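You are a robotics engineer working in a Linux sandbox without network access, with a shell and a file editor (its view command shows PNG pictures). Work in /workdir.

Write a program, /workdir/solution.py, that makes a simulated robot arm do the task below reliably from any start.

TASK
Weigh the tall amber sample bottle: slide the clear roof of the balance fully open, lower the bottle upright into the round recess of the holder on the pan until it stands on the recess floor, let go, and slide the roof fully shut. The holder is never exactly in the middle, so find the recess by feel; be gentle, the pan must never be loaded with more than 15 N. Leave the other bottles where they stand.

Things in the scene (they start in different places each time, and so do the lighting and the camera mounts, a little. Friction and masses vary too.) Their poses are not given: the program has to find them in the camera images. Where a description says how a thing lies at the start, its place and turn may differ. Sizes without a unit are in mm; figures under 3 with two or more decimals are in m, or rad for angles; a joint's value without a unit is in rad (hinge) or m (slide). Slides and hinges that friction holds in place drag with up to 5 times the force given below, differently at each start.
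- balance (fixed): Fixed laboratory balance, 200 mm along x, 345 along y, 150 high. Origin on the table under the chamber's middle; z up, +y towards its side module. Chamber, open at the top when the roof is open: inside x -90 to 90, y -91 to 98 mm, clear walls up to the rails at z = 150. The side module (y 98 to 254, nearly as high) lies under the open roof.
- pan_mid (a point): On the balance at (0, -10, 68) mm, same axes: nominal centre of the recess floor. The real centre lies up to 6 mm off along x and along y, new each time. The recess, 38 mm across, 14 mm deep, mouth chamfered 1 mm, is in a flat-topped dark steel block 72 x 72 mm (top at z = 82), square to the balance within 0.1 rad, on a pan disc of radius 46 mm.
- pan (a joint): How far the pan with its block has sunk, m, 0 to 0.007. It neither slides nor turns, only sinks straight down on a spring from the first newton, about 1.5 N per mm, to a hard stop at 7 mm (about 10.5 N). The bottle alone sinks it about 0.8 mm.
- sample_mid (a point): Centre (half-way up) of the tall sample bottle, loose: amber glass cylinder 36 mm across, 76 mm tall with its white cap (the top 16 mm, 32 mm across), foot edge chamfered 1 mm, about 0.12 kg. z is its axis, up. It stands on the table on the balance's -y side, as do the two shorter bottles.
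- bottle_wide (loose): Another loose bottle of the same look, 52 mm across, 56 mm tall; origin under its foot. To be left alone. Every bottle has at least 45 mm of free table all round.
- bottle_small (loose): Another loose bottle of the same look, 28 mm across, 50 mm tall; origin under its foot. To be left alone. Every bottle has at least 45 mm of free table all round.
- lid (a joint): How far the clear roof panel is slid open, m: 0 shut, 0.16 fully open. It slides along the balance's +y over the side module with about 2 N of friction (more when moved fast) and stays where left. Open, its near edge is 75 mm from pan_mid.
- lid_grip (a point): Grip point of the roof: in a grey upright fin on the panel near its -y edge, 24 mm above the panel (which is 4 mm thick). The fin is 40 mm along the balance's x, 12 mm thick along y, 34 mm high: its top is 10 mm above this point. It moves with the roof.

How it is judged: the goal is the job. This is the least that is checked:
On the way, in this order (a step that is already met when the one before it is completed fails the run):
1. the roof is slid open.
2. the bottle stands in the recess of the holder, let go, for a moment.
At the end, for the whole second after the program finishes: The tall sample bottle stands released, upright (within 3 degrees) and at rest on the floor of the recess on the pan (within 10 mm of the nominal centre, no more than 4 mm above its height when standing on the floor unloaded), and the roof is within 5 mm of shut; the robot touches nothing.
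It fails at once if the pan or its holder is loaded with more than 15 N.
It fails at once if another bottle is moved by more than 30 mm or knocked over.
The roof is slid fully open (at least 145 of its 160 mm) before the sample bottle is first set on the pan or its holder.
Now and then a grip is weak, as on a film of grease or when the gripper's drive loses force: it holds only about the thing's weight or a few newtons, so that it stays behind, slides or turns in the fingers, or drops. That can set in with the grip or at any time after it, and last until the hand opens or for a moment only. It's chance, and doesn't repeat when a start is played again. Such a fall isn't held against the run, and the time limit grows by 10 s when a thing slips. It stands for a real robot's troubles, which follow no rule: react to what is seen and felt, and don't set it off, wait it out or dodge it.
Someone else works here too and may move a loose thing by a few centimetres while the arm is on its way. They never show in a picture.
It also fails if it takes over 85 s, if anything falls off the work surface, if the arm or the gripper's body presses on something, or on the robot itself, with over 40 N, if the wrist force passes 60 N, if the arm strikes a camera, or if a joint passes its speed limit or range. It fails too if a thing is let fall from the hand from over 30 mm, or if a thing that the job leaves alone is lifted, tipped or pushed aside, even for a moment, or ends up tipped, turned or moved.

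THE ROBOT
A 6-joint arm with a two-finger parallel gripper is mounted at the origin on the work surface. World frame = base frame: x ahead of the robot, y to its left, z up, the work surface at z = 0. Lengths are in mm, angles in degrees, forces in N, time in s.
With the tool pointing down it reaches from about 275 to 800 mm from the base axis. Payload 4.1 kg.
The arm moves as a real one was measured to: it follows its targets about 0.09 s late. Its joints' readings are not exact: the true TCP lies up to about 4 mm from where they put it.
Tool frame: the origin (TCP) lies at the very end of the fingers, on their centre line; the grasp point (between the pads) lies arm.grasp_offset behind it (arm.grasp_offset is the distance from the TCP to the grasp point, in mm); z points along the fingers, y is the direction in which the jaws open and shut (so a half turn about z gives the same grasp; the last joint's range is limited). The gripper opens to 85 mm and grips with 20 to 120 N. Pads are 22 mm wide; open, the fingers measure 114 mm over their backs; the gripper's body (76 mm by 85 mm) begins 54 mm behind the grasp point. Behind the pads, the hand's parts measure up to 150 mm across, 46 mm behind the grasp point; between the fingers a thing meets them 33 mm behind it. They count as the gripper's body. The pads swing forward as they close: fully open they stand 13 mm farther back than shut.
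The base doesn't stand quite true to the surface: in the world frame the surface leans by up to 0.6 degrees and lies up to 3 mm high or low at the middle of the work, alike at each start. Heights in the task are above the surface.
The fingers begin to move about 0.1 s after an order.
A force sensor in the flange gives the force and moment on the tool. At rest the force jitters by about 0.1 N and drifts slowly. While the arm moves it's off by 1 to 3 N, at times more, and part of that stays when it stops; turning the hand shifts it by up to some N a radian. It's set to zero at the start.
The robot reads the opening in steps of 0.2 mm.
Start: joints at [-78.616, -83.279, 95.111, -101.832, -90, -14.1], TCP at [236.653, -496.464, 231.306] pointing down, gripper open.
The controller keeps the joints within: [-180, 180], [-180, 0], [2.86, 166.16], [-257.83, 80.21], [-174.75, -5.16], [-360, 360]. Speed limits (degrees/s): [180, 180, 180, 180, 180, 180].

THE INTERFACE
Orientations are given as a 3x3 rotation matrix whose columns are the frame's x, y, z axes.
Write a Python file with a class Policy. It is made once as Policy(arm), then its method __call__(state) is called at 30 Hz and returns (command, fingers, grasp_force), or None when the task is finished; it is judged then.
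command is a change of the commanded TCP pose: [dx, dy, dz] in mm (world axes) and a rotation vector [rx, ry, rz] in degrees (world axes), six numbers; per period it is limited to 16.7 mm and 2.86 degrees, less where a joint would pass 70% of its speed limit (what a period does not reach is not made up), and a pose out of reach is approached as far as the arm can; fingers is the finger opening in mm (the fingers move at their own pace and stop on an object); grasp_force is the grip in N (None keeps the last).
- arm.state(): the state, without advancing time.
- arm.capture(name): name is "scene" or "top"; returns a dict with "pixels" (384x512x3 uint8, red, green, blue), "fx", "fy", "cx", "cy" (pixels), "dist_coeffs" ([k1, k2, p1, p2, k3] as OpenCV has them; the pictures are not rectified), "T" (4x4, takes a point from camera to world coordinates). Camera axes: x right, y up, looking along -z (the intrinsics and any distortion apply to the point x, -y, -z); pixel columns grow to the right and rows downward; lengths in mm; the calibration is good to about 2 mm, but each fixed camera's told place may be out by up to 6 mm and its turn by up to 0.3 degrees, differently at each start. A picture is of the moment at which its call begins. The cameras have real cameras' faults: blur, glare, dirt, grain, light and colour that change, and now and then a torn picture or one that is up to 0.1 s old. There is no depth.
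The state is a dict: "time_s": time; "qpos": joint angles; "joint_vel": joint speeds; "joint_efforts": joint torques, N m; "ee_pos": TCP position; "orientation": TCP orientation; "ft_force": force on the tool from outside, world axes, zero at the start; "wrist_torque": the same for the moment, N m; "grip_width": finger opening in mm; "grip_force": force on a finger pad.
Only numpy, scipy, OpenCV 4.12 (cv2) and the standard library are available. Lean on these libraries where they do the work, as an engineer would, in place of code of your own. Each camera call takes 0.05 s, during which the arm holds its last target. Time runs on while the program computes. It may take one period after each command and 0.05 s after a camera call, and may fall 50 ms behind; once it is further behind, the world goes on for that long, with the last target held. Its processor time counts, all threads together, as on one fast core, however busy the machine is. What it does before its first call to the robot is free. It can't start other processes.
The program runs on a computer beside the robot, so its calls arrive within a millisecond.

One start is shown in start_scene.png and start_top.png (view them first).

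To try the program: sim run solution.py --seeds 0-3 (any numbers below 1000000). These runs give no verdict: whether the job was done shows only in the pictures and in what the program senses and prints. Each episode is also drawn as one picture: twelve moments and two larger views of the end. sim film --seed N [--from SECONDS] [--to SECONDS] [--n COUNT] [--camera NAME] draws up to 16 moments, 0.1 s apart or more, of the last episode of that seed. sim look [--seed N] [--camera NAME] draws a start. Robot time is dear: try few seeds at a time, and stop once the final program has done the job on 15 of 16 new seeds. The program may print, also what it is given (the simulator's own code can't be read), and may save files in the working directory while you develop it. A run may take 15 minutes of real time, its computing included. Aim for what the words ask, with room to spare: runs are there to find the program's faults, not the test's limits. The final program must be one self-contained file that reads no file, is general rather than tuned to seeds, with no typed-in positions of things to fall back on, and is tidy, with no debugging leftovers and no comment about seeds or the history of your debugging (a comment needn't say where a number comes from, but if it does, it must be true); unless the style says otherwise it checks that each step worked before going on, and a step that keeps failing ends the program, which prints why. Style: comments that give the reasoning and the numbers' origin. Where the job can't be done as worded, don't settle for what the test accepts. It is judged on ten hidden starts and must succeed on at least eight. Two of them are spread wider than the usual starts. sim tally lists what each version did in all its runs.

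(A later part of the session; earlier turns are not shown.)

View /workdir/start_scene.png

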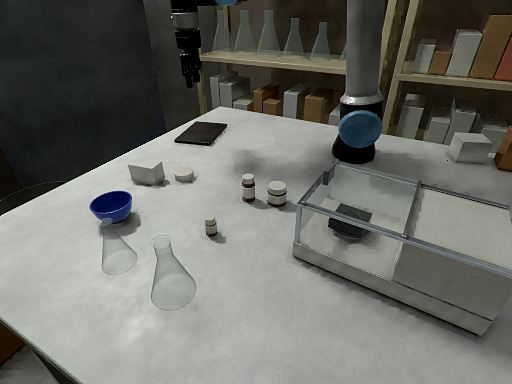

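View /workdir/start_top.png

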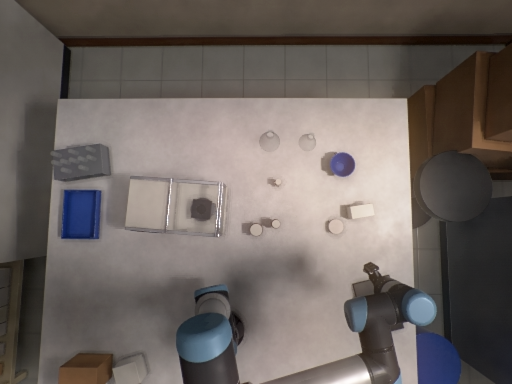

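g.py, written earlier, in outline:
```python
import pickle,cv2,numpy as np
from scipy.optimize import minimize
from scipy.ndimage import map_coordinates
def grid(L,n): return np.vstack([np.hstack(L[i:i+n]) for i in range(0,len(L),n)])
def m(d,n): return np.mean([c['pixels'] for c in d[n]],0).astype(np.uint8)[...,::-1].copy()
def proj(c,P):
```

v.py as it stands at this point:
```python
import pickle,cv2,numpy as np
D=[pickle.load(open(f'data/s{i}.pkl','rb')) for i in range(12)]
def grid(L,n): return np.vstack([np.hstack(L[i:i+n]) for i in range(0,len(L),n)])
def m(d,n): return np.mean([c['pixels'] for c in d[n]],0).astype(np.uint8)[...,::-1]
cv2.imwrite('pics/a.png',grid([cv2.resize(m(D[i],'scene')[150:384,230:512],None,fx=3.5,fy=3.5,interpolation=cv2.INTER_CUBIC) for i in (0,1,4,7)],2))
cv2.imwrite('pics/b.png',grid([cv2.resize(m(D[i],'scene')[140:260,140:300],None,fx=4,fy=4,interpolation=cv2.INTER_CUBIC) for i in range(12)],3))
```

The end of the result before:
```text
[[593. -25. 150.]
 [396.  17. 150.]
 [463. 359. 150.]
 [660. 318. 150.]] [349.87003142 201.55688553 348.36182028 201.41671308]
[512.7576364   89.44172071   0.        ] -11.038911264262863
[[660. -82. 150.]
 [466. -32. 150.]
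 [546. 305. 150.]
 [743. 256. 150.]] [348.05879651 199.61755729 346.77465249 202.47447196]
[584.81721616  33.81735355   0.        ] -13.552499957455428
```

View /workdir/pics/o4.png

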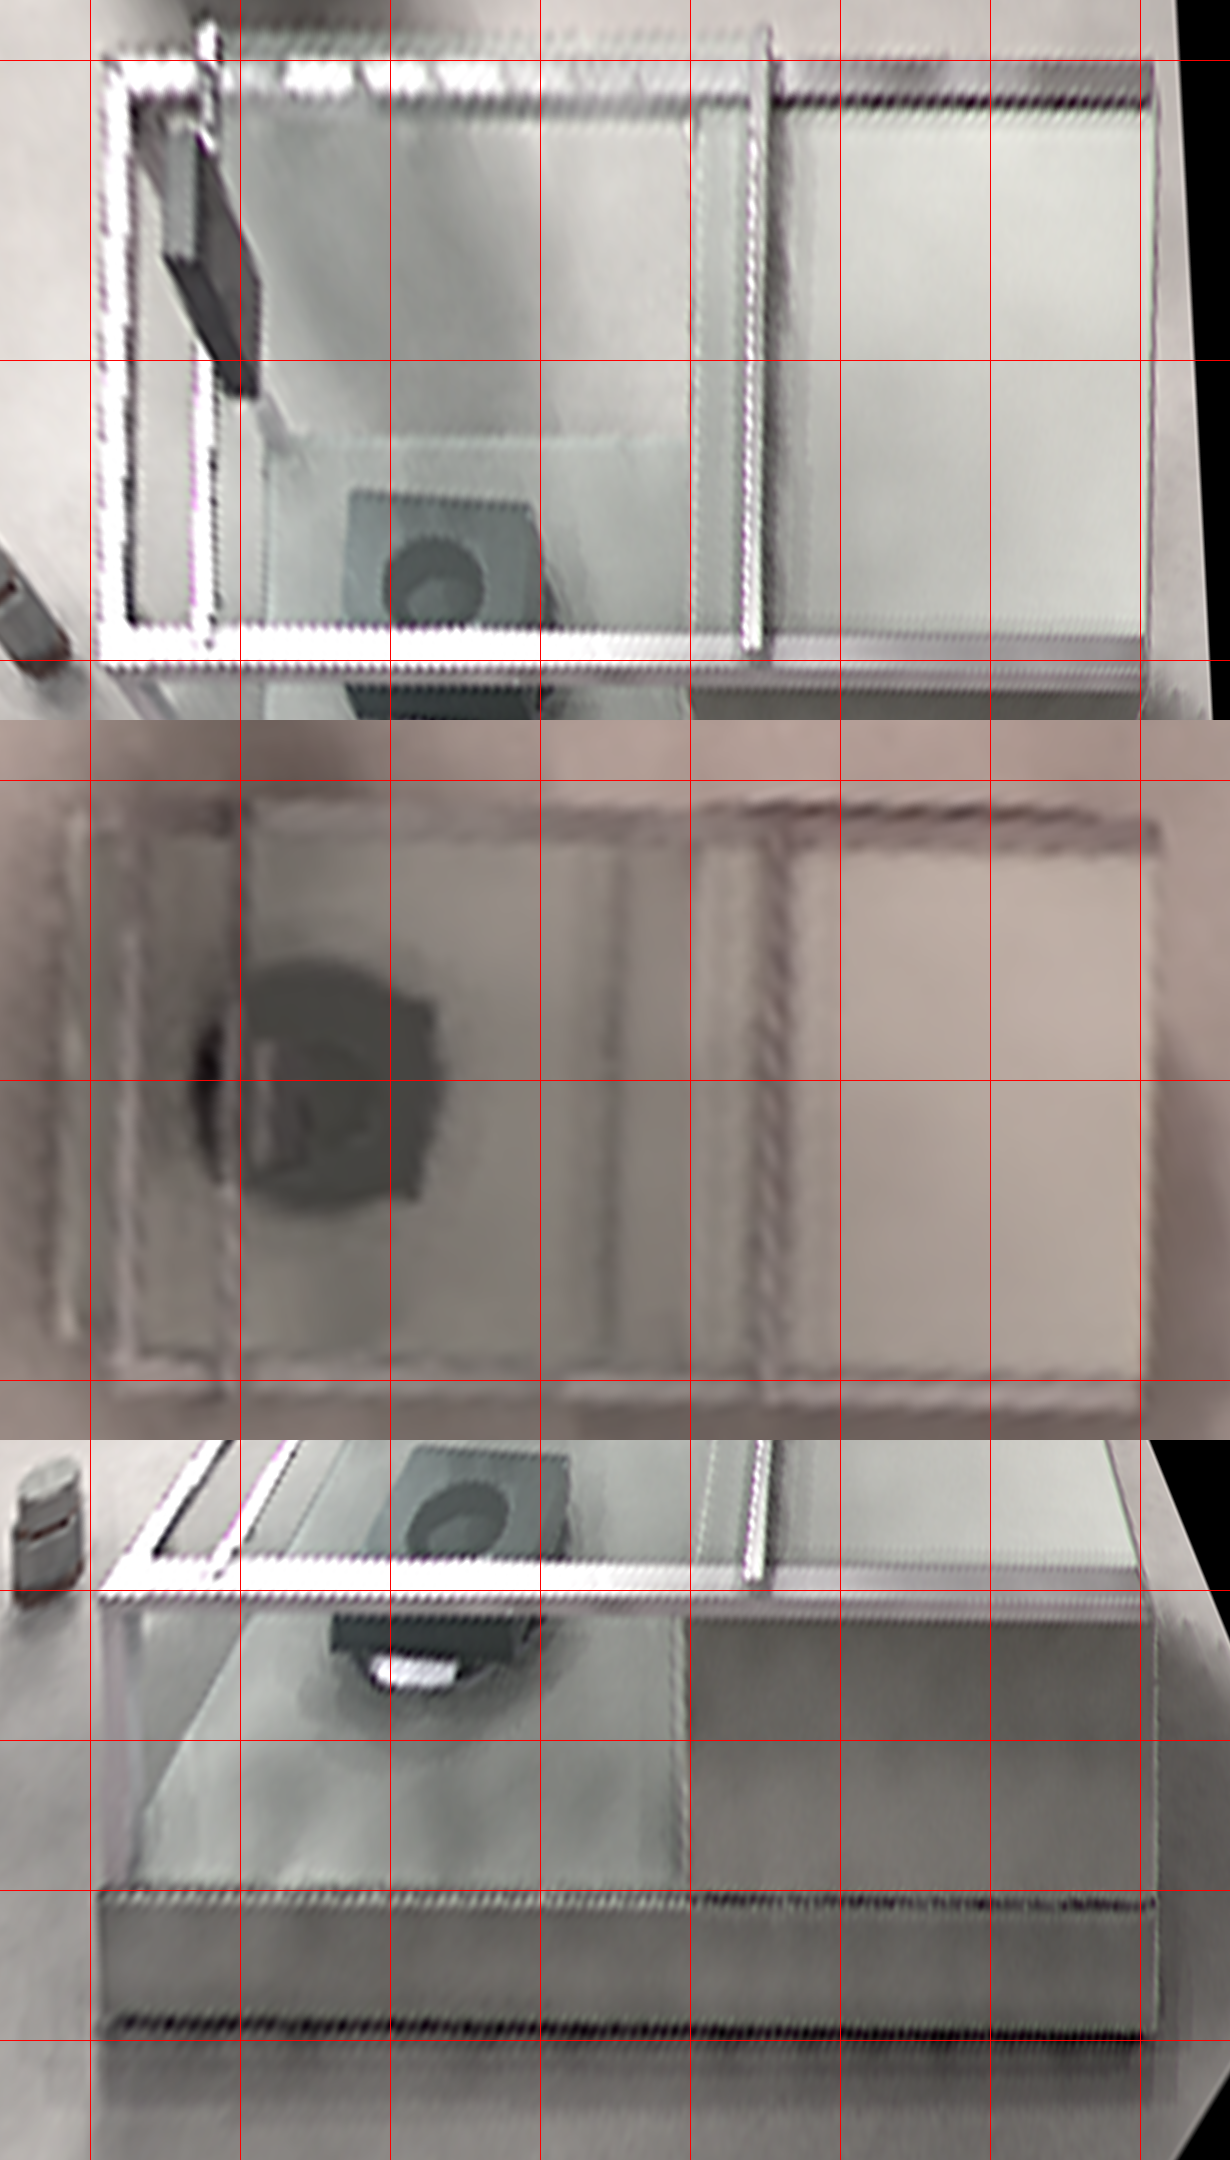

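```bash
cd /workdir; cat > f.py <<'E'
from g import *
import time
def grads(im,s):
    L=np.log(im.astype(np.float32).mean(2)+12)
    L=cv2.GaussianBlur(L,(0,0),s)
    return np.dstack([cv2.Sobel(L,cv2.CV_32F,1,0,scale=1/8),cv2.Sobel(L,cv2.CV_32F,0,1,scale=1/8)])
def samp(im,uv):
    sh=uv.shape[:-1];r=cv2.remap(im,uv.reshape(-1,sh[-1],2).astype(np.float32),None,cv2.INTER_LINEAR)
    return r.reshape(sh+im.shape[2:])
def pts(segs,step):
    P=[];T=[]
    for a,b in segs:
        a=np.array(a,float);b=np.array(b,float);l=np.linalg.norm(b-a);n=max(2,int(l/step))
        P+=list(a+(b-a)*((np.arange(n)+.5)/n)[:,None]);T+=[(b-a)/l]*n
    return np.array(P),np.array(T)
def Rz(a): c,s=np.cos(a),np.sin(a);return np.array([[c,-s,0],[s,c,0],[0,0,1]])
def score(c,G,P,T):
    uv=proj(c,P);t=proj(c,P+T)-uv;t/=np.linalg.norm(t,axis=-1,keepdims=True)
    g=samp(G,uv);n=np.abs(g[...,0]*t[...,1]-g[...,1]*t[...,0]);a=np.abs((g*t).sum(-1))
    return (n-a)/(n+a+.04)
Y=lambda x,z,a=-95,b=254:((x,a,z),(x,b,z))
X=lambda y,z,a=-100,b=100:((a,y,z),(b,y,z))
Z=lambda x,y,a,b:((x,y,a),(x,y,b))
M={'scene':[Y(-100,150),Y(-89,143),Y(89,150),Y(100,150),Y(100,143),X(-95,150),X(-87,143,-89,89),X(254,150),Y(100,49),Y(100,2),Z(100,-95,0,150),Z(100,254,0,150),Z(97,98,50,143),X(98,143,-89,89)],
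 'top':[Y(-100,150),Y(-89,150),Y(89,150),Y(100,150),X(-95,150),X(254,150),X(98,143,-89,89)]}
def coarse(d):
    xs=np.arange(250,850,4.);ys=np.arange(-300,450,4.);a,b=np.meshgrid(xs,ys,indexing='ij');tot=0
    for n in M:
        L=np.log(m(d,n).astype(np.float32).max(2)+12)
        w=cv2.remap(L,proj(d[n][0],np.stack([a,b,82+0*a],-1)).astype(np.float32),None,cv2.INTER_LINEAR,borderMode=cv2.BORDER_REPLICATE)
        i=cv2.blur(w,(15,15));o=(cv2.blur(w,(35,35))*35**2-cv2.blur(w,(25,25))*25**2)/(35**2-25**2)
        tot=np.minimum(tot,o-i) if n=='top' else o-i
    k=np.unravel_index(tot.argmax(),tot.shape);return np.array([xs[k[0]],ys[k[1]],0]),tot.max()
def fit(d,M=M):
    b,v=coarse(d);best=[]
    G={n:grads(m(d,n),1.2) for n in M};PT={n:pts(M[n],20) for n in M}
    sh=np.array([(x,y,0) for x in np.arange(-21,22,3.5) for y in np.arange(-21,22,3.5)])
    for yaw in np.radians(np.arange(-45,45.1,1.5)):
        R=Rz(yaw);O=b+R@[0,10,0]+sh
        S={n:score(d[n][0],G[n],(PT[n][0]@R.T)[None]+O[:,None],PT[n][1]@R.T).mean(1) for n in M}
        best.append((sum(s.max() for s in S.values()),yaw,{n:O[S[n].argmax()] for n in M}))
    s,yaw,O=max(best,key=lambda e:e[0]);res={}
    for n in M:
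        P,T=pts(M[n],6);G1=grads(m(d,n),.8)
        def f(p):
            R=Rz(p[3]/200);return -score(d[n][0],G1,P@R.T+p[:3]*[1,1,n=='scene'],T@R.T).mean()
        p=np.r_[O[n],yaw*200];r=minimize(f,p,method='Nelder-Mead',options=dict(initial_simplex=np.vstack([p,p+3*np.eye(4)]),xatol=.1,fatol=1e-4))
        res[n]=np.r_[r.x[:3]*[1,1,n=='scene'],r.x[3]/200,-r.fun]
    return res,v
if __name__=='__main__':
  np.set_printoptions(precision=3,suppress=True,linewidth=150);F=[]
  for d in D:
    t=time.time();r,v=fit(d);F.append(r);print(r['scene'],r['top'],(r['scene']-r['top'])[:4]*[1,1,1,57.3],round(v,2),round(time.time()-t,2))
  pickle.dump(F,open('F.pkl','wb'))
  import matplotlib; matplotlib.use('Agg'); import matplotlib.pyplot as plt
E
python3 f.py
```

```text
[783.736  95.699  -3.801  -0.03    0.01 ] [794.887  94.436  -0.     -0.012   0.238] [-11.151   1.263  -3.801  -0.999] 0.26 0.55
[651.066 154.779  -2.119   0.23    0.315] [638.65  161.009   0.      0.193   0.35 ] [12.416 -6.23  -2.119  2.104] 0.4 0.53
[627.51   86.888  -0.179  -0.195   0.406] [635.1    82.574   0.     -0.196   0.457] [-7.59   4.314 -0.179  0.069] 0.49 0.51
[576.2   123.773   0.118   0.059   0.418] [575.957 119.59    0.      0.037   0.49 ] [0.243 4.182 0.118 1.266] 0.47 0.53
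[515.886  89.619   2.033  -0.195   0.455] [515.885  73.319   0.     -0.201   0.287] [ 0.    16.3    2.033  0.339] 0.28 0.51
[659.808  57.551   1.205  -0.094   0.394] [653.635  65.158   0.     -0.084   0.353] [ 6.173 -7.606  1.205 -0.595] 0.51 0.52
[657.834 -17.34   -3.118  -0.057   0.493] [652.049 -23.046   0.     -0.053   0.305] [ 5.785  5.706 -3.118 -0.218] 0.53 0.46
[629.518  37.327   2.26   -0.13    0.436] [634.308  32.213   0.     -0.134   0.463] [-4.79   5.114  2.26   0.253] 0.62 0.4
[560.164 194.047   1.673   0.141   0.315] [552.402 189.534   0.      0.144   0.389] [ 7.761  4.513  1.673 -0.147] 0.52 0.42
[488.171 186.152   2.021   0.143   0.389] [496.621 193.143   0.      0.12    0.36 ] [-8.45  -6.991  2.021  1.356] 0.32 0.4
[513.203  69.469  -0.277  -0.163   0.474] [519.787  65.572   0.     -0.161   0.363] [-6.584  3.897 -0.277 -0.163] 0.56 0.38
[530.512 192.884   0.02   -0.218   0.355] [524.315 194.171   0.     -0.203   0.237] [ 6.197 -1.287  0.02  -0.841] 0.32 0.39
Traceback (most recent call last):
  File "/workdir/f.py", line 55, in <module>
    import matplotlib; matplotlib.use('Agg'); import matplotlib.pyplot as plt
    ^^^^^^^^^^^^^^^^^
ModuleNotFoundError: No module named 'matplotlib'
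```

```bash
cd /workdir; cat > v.py <<'E'
from f import *
F=pickle.load(open('F.pkl','rb'))
for n in M:
  out=[]
  for d,r in zip(D,F):
    p=r[n];R=Rz(p[3]);c=d[n][0];s=2.2 if n=='scene' else 5
    o=np.array([200,150]) if n=='scene' else proj(c,p[:3]+R@[0,80,150]).astype(int)-[65,45]
    w,h=(312,234) if n=='scene' else (130,90)
    im=cv2.resize(m(d,n)[o[1]:o[1]+h,o[0]:o[0]+w],None,fx=s,fy=s,interpolation=cv2.INTER_CUBIC)
    for u in (proj(c,pts(M[n],10)[0]@R.T+p[:3])-o+.5)*s-.5: cv2.circle(im,tuple(np.round(u).astype(int).tolist()),1,(0,0,255),-1)
    out.append(im)
  cv2.imwrite(f'pics/{n}.png',grid(out,3))
E
python3 v.py
```

View /workdir/pics/scene.png

View /workdir/pics/top.png

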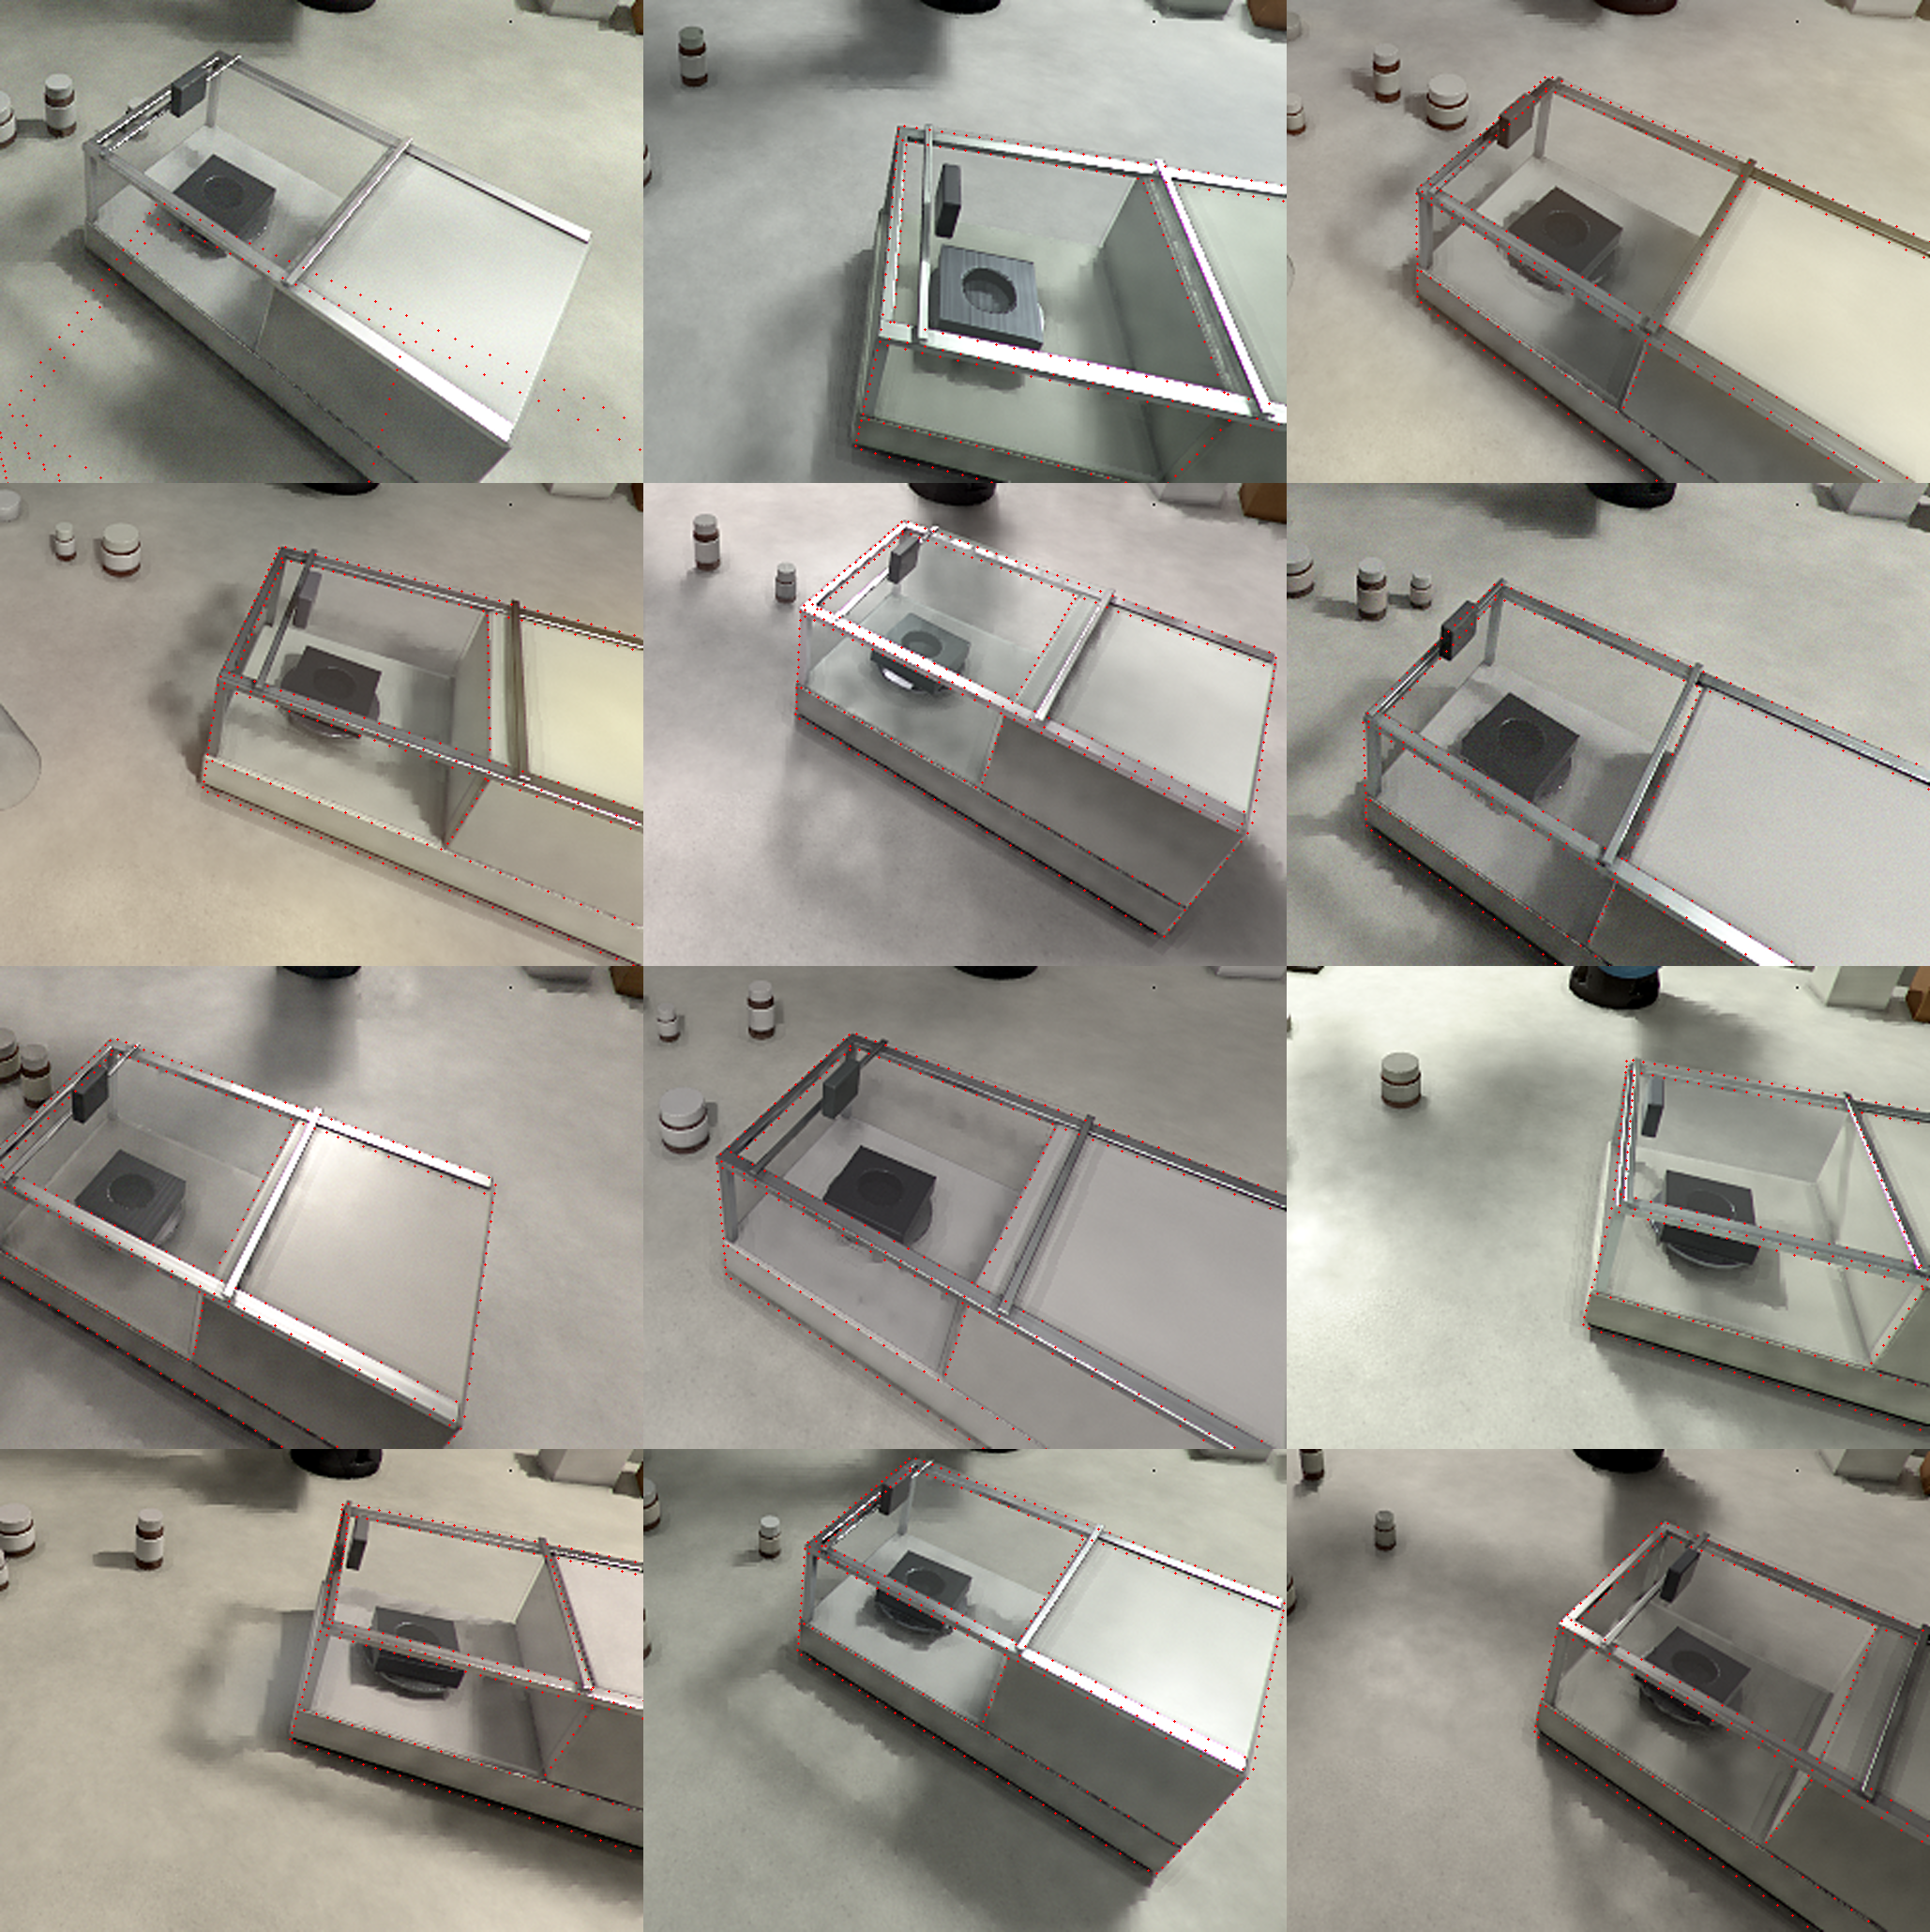

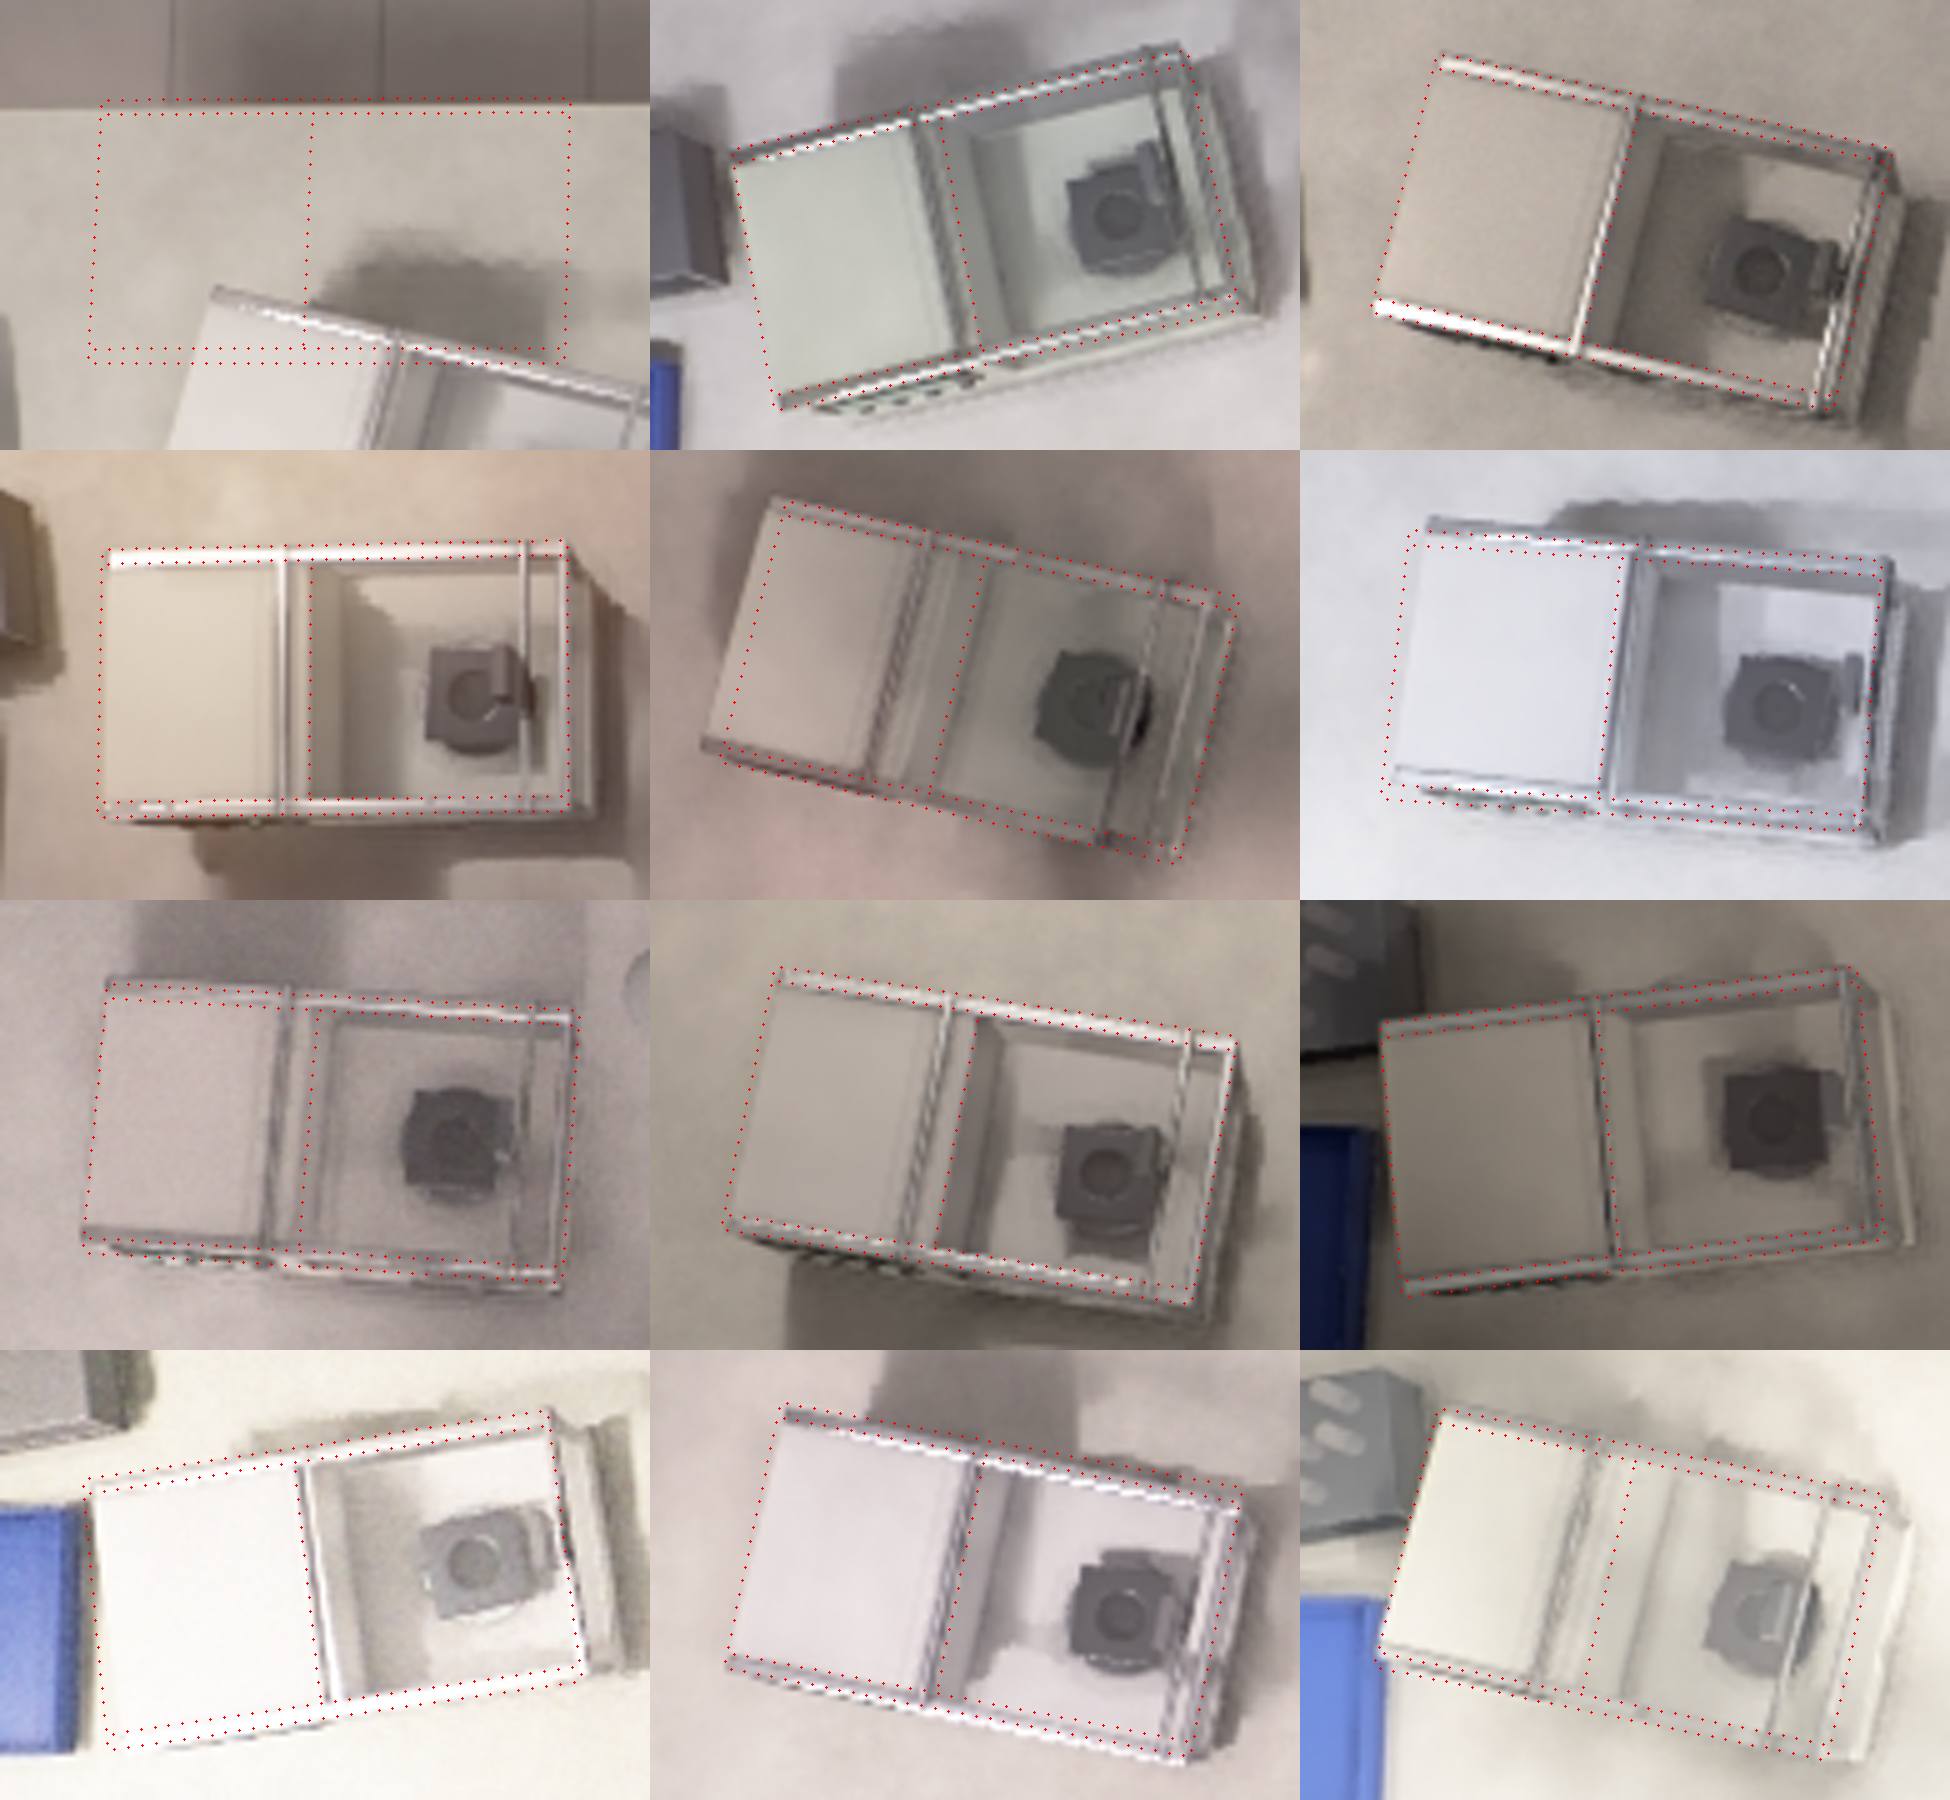

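```bash
cd /workdir; cat > b.py <<'E'
from f import *
from scipy.optimize import differential_evolution as de
from scipy.spatial.transform import Rotation as Rot
np.set_printoptions(precision=2,suppress=True,linewidth=170)
F=pickle.load(open('F.pkl','rb'));F[0]['scene']=np.array([584.8,33.8,0,np.radians(-13.5),0])
dim=dict(xo=100,xi=89,zr=143.5,yn=-95,yi=-87,yf=254,zb=49,z0=2,xb=100,yb=-96,ym=98,zm=143,xm=97,b0=-95,b1=-89,b2=90,b3=96,zl=156,fy=-80,xbf=100,ybf=254)
def model(k):
    k=type('o',(),k)
    both=[Y(-k.xo,150,k.yn),Y(k.xi,150,k.yn),Y(k.xo,150,k.yn),X(k.yn,150),X(k.yf,k.zm),X(k.ym,k.zm,-89,89)]
    lid=[X(k.b0,k.zl),X(k.b1,k.zl),X(k.b2,k.zl),X(k.b3,k.zl)]
    f=k.fy
    fin=[X(f-6,188,-20,20),X(f+6,154,-20,20),Y(-20,188,f-6,f+6),Y(20,154,f-6,f+6),Z(20,f-6,154,188),Z(-20,f+6,154,188)]
    return {'scene':(both+[Y(-k.xi,k.zr,k.yi),Y(k.xo,k.zr,k.yn),X(k.yi,k.zr,-89,89),Y(k.xb,k.zb),Y(k.xb,k.z0),Z(k.xb,k.yb,0,k.zb),Z(k.xm,k.yn,k.zb,150),Z(k.xbf,k.ybf,0,143),Z(k.xm,k.ym,50,143)],lid+fin+fin),
      'top':(both+[Y(-k.xi,150,k.yn),X(k.ym,k.zb,-89,89),X(k.yb,k.zb)],lid)}
def prep(k,step):
    o={}
    for n,(a,b) in model(k).items():
        P,T=pts(a,step);Q,U=pts(b,step);o[n]=(np.vstack([P,Q]),np.vstack([T,U]),np.r_[np.zeros(len(P)),np.ones(len(Q))])
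    return o
# x y z yaw q tdx tdy rx ry
def cost(p,d,G,PT):
    p=p.reshape(9,-1);s=0
    R=Rot.from_euler('zxy',np.stack([p[3],p[7],p[8]],1),degrees=True).as_matrix().transpose(0,2,1)
    for n,(P,T,l) in PT.items():
        O=p[:3].T.copy()
        if n=='top': O[:,:2]+=p[5:7].T;O[:,2]=0
        L=P[None]+(p[4][:,None]*l)[...,None]*[0,1,0]
        s=s+score(d[n][0],G[n],L@R+O[:,None],T@R).sum(1)*(1 if n=='scene' else .7)
    return -s/sum(len(v[0]) for v in PT.values())
if __name__=='__main__':
  GG=[{n:grads(m(d,n),.7) for n in M} for d in D]
  ps=[np.r_[f['scene'][:2],0,np.degrees(f['scene'][3]),20,0,0,0,0] for f in F]
  for it in range(3):
    PT=prep(dim,10)
    for i,d in enumerate(D):
        w=np.array([10,10,7,3,25,14,14,.8,.8]);c=ps[i].copy();c[[2,5,6,7,8]]=0;c[4]=20
        r=de(cost,list(zip(c-w,c+w)),args=(d,GG[i],PT),vectorized=True,updating='deferred',popsize=12,maxiter=150,tol=.002,polish=False,seed=it);ps[i]=r.x
        if it!=1:print(i,r.x,round(r.fun,3),r.nit)
    for k in dim:
        ds=np.arange(-6,6.1,.5);S=[]
        for e in ds:
            PT=prep({**dim,k:dim[k]+e},8);S.append(sum(cost(ps[i],d,GG[i],PT)[0] for i,d in enumerate(D)))
        dim[k]+=float(ds[np.argmin(S)])
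    print(dim)
  pickle.dump((dim,ps),open('B.pkl','wb'))
E
time python3 b.py
```

```text
0 [582.29  37.19  -0.63 -14.1   16.92  10.48   5.01   0.71   0.8 ] -0.368 71
1 [646.53 147.49  -6.88  12.89  25.5    0.09  13.17   0.23   0.67] -0.34 139
2 [628.45  86.83  -0.14 -11.24   2.46   7.73  -3.97  -0.19  -0.3 ] -0.365 74
3 [577.67 125.07   0.75   2.53  29.02  -0.47  -3.95   0.35  -0.18] -0.372 88
4 [517.1   89.95   2.64 -11.82  34.32   2.63   4.37   0.59   0.16] -0.381 75
5 [660.56  58.49   1.73  -5.61   1.37  -9.57   6.46   0.2   -0.02] -0.373 74
6 [656.01 -18.12  -4.7   -3.24  26.09  -5.55   1.92   0.37   0.66] -0.393 78
7 [628.62  38.31   2.01  -7.97  30.19   4.5   -6.07   0.36   0.31] -0.384 87
8 [561.14 196.3   -0.16   8.26  -0.25  -8.44   1.95   0.77  -0.63] -0.324 145
9 [486.59 185.57  -0.58   7.58   3.05  11.91   1.59   0.75  -0.18] -0.356 85
10 [512.93  69.78  -0.77  -9.82  15.68   5.43  -4.11   0.01   0.07] -0.392 78
11 [524.12 193.71  -4.83 -13.66  36.65  -3.3    6.04   0.3    0.02] -0.305 74
{'xo': 99.5, 'xi': 89.0, 'zr': 143.5, 'yn': -95.0, 'yi': -87.0, 'yf': 254.0, 'zb': 48.5, 'z0': 2.5, 'xb': 100.0, 'yb': -97.5, 'ym': 98.5, 'zm': 142.5, 'xm': 99.0, 'b0': -94.5, 'b1': -94.5, 'b2': 90.0, 'b3': 90.0, 'zl': 155.5, 'fy': -79.0, 'xbf': 101.5, 'ybf': 254.0}
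{'xo': 99.5, 'xi': 89.0, 'zr': 143.5, 'yn': -95.0, 'yi': -87.0, 'yf': 254.0, 'zb': 48.5, 'z0': 3.0, 'xb': 100.0, 'yb': -102.0, 'ym': 99.0, 'zm': 142.0, 'xm': 99.5, 'b0': -94.5, 'b1': -94.5, 'b2': 90.0, 'b3': 90.0, 'zl': 155.5, 'fy': -79.0, 'xbf': 102.0, 'ybf': 254.5}
0 [582.8   36.84  -0.67 -14.    18.99   9.87   6.94   0.79   0.8 ] -0.392 63
1 [644.67 156.09  -6.58  12.54  17.86  -0.31  13.33   0.34   0.63] -0.366 93
2 [626.27  86.77  -2.72 -11.39  10.51   9.77  -1.02   0.22  -0.19] -0.388 69
3 [575.37 124.58  -1.37   2.89  28.93   2.4   -2.77   0.45  -0.17] -0.409 69
4 [516.47  89.39   2.42 -11.67  34.47   3.24   4.33   0.38   0.27] -0.396 72
5 [655.47  56.38  -0.83  -5.44   2.03  -5.02   6.48  -0.29   0.76] -0.395 72
6 [656.62 -17.97  -4.11  -3.12  25.42  -6.35   3.5    0.16   0.66] -0.409 63
7 [628.9   37.09   0.74  -7.57  31.79   6.84  -2.54   0.38  -0.48] -0.405 84
8 [549.1  198.44  -6.99   8.21   2.03   4.13  -6.82   0.67  -0.38] -0.336 125
9 [485.41 185.18  -1.1    7.81   0.85  10.07   8.66   0.5    0.15] -0.369 95
10 [502.65  72.94  -6.9   -9.93  10.87  13.72  -2.75   0.25   0.72] -0.44 78
11 [528.34 193.34  -0.84 -13.31  38.74  -6.76   8.98   0.33   0.08] -0.313 88
{'xo': 99.5, 'xi': 89.0, 'zr': 143.5, 'yn': -95.0, 'yi': -87.5, 'yf': 254.0, 'zb': 48.5, 'z0': 3.5, 'xb': 100.0, 'yb': -102.5, 'ym': 99.0, 'zm': 142.5, 'xm': 100.0, 'b0': -94.5, 'b1': -94.5, 'b2': 90.0, 'b3': 90.0, 'zl': 155.0, 'fy': -79.0, 'xbf': 101.5, 'ybf': 254.5}

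real	0m46.784s
user	0m47.106s
sys	0m0.152s
```

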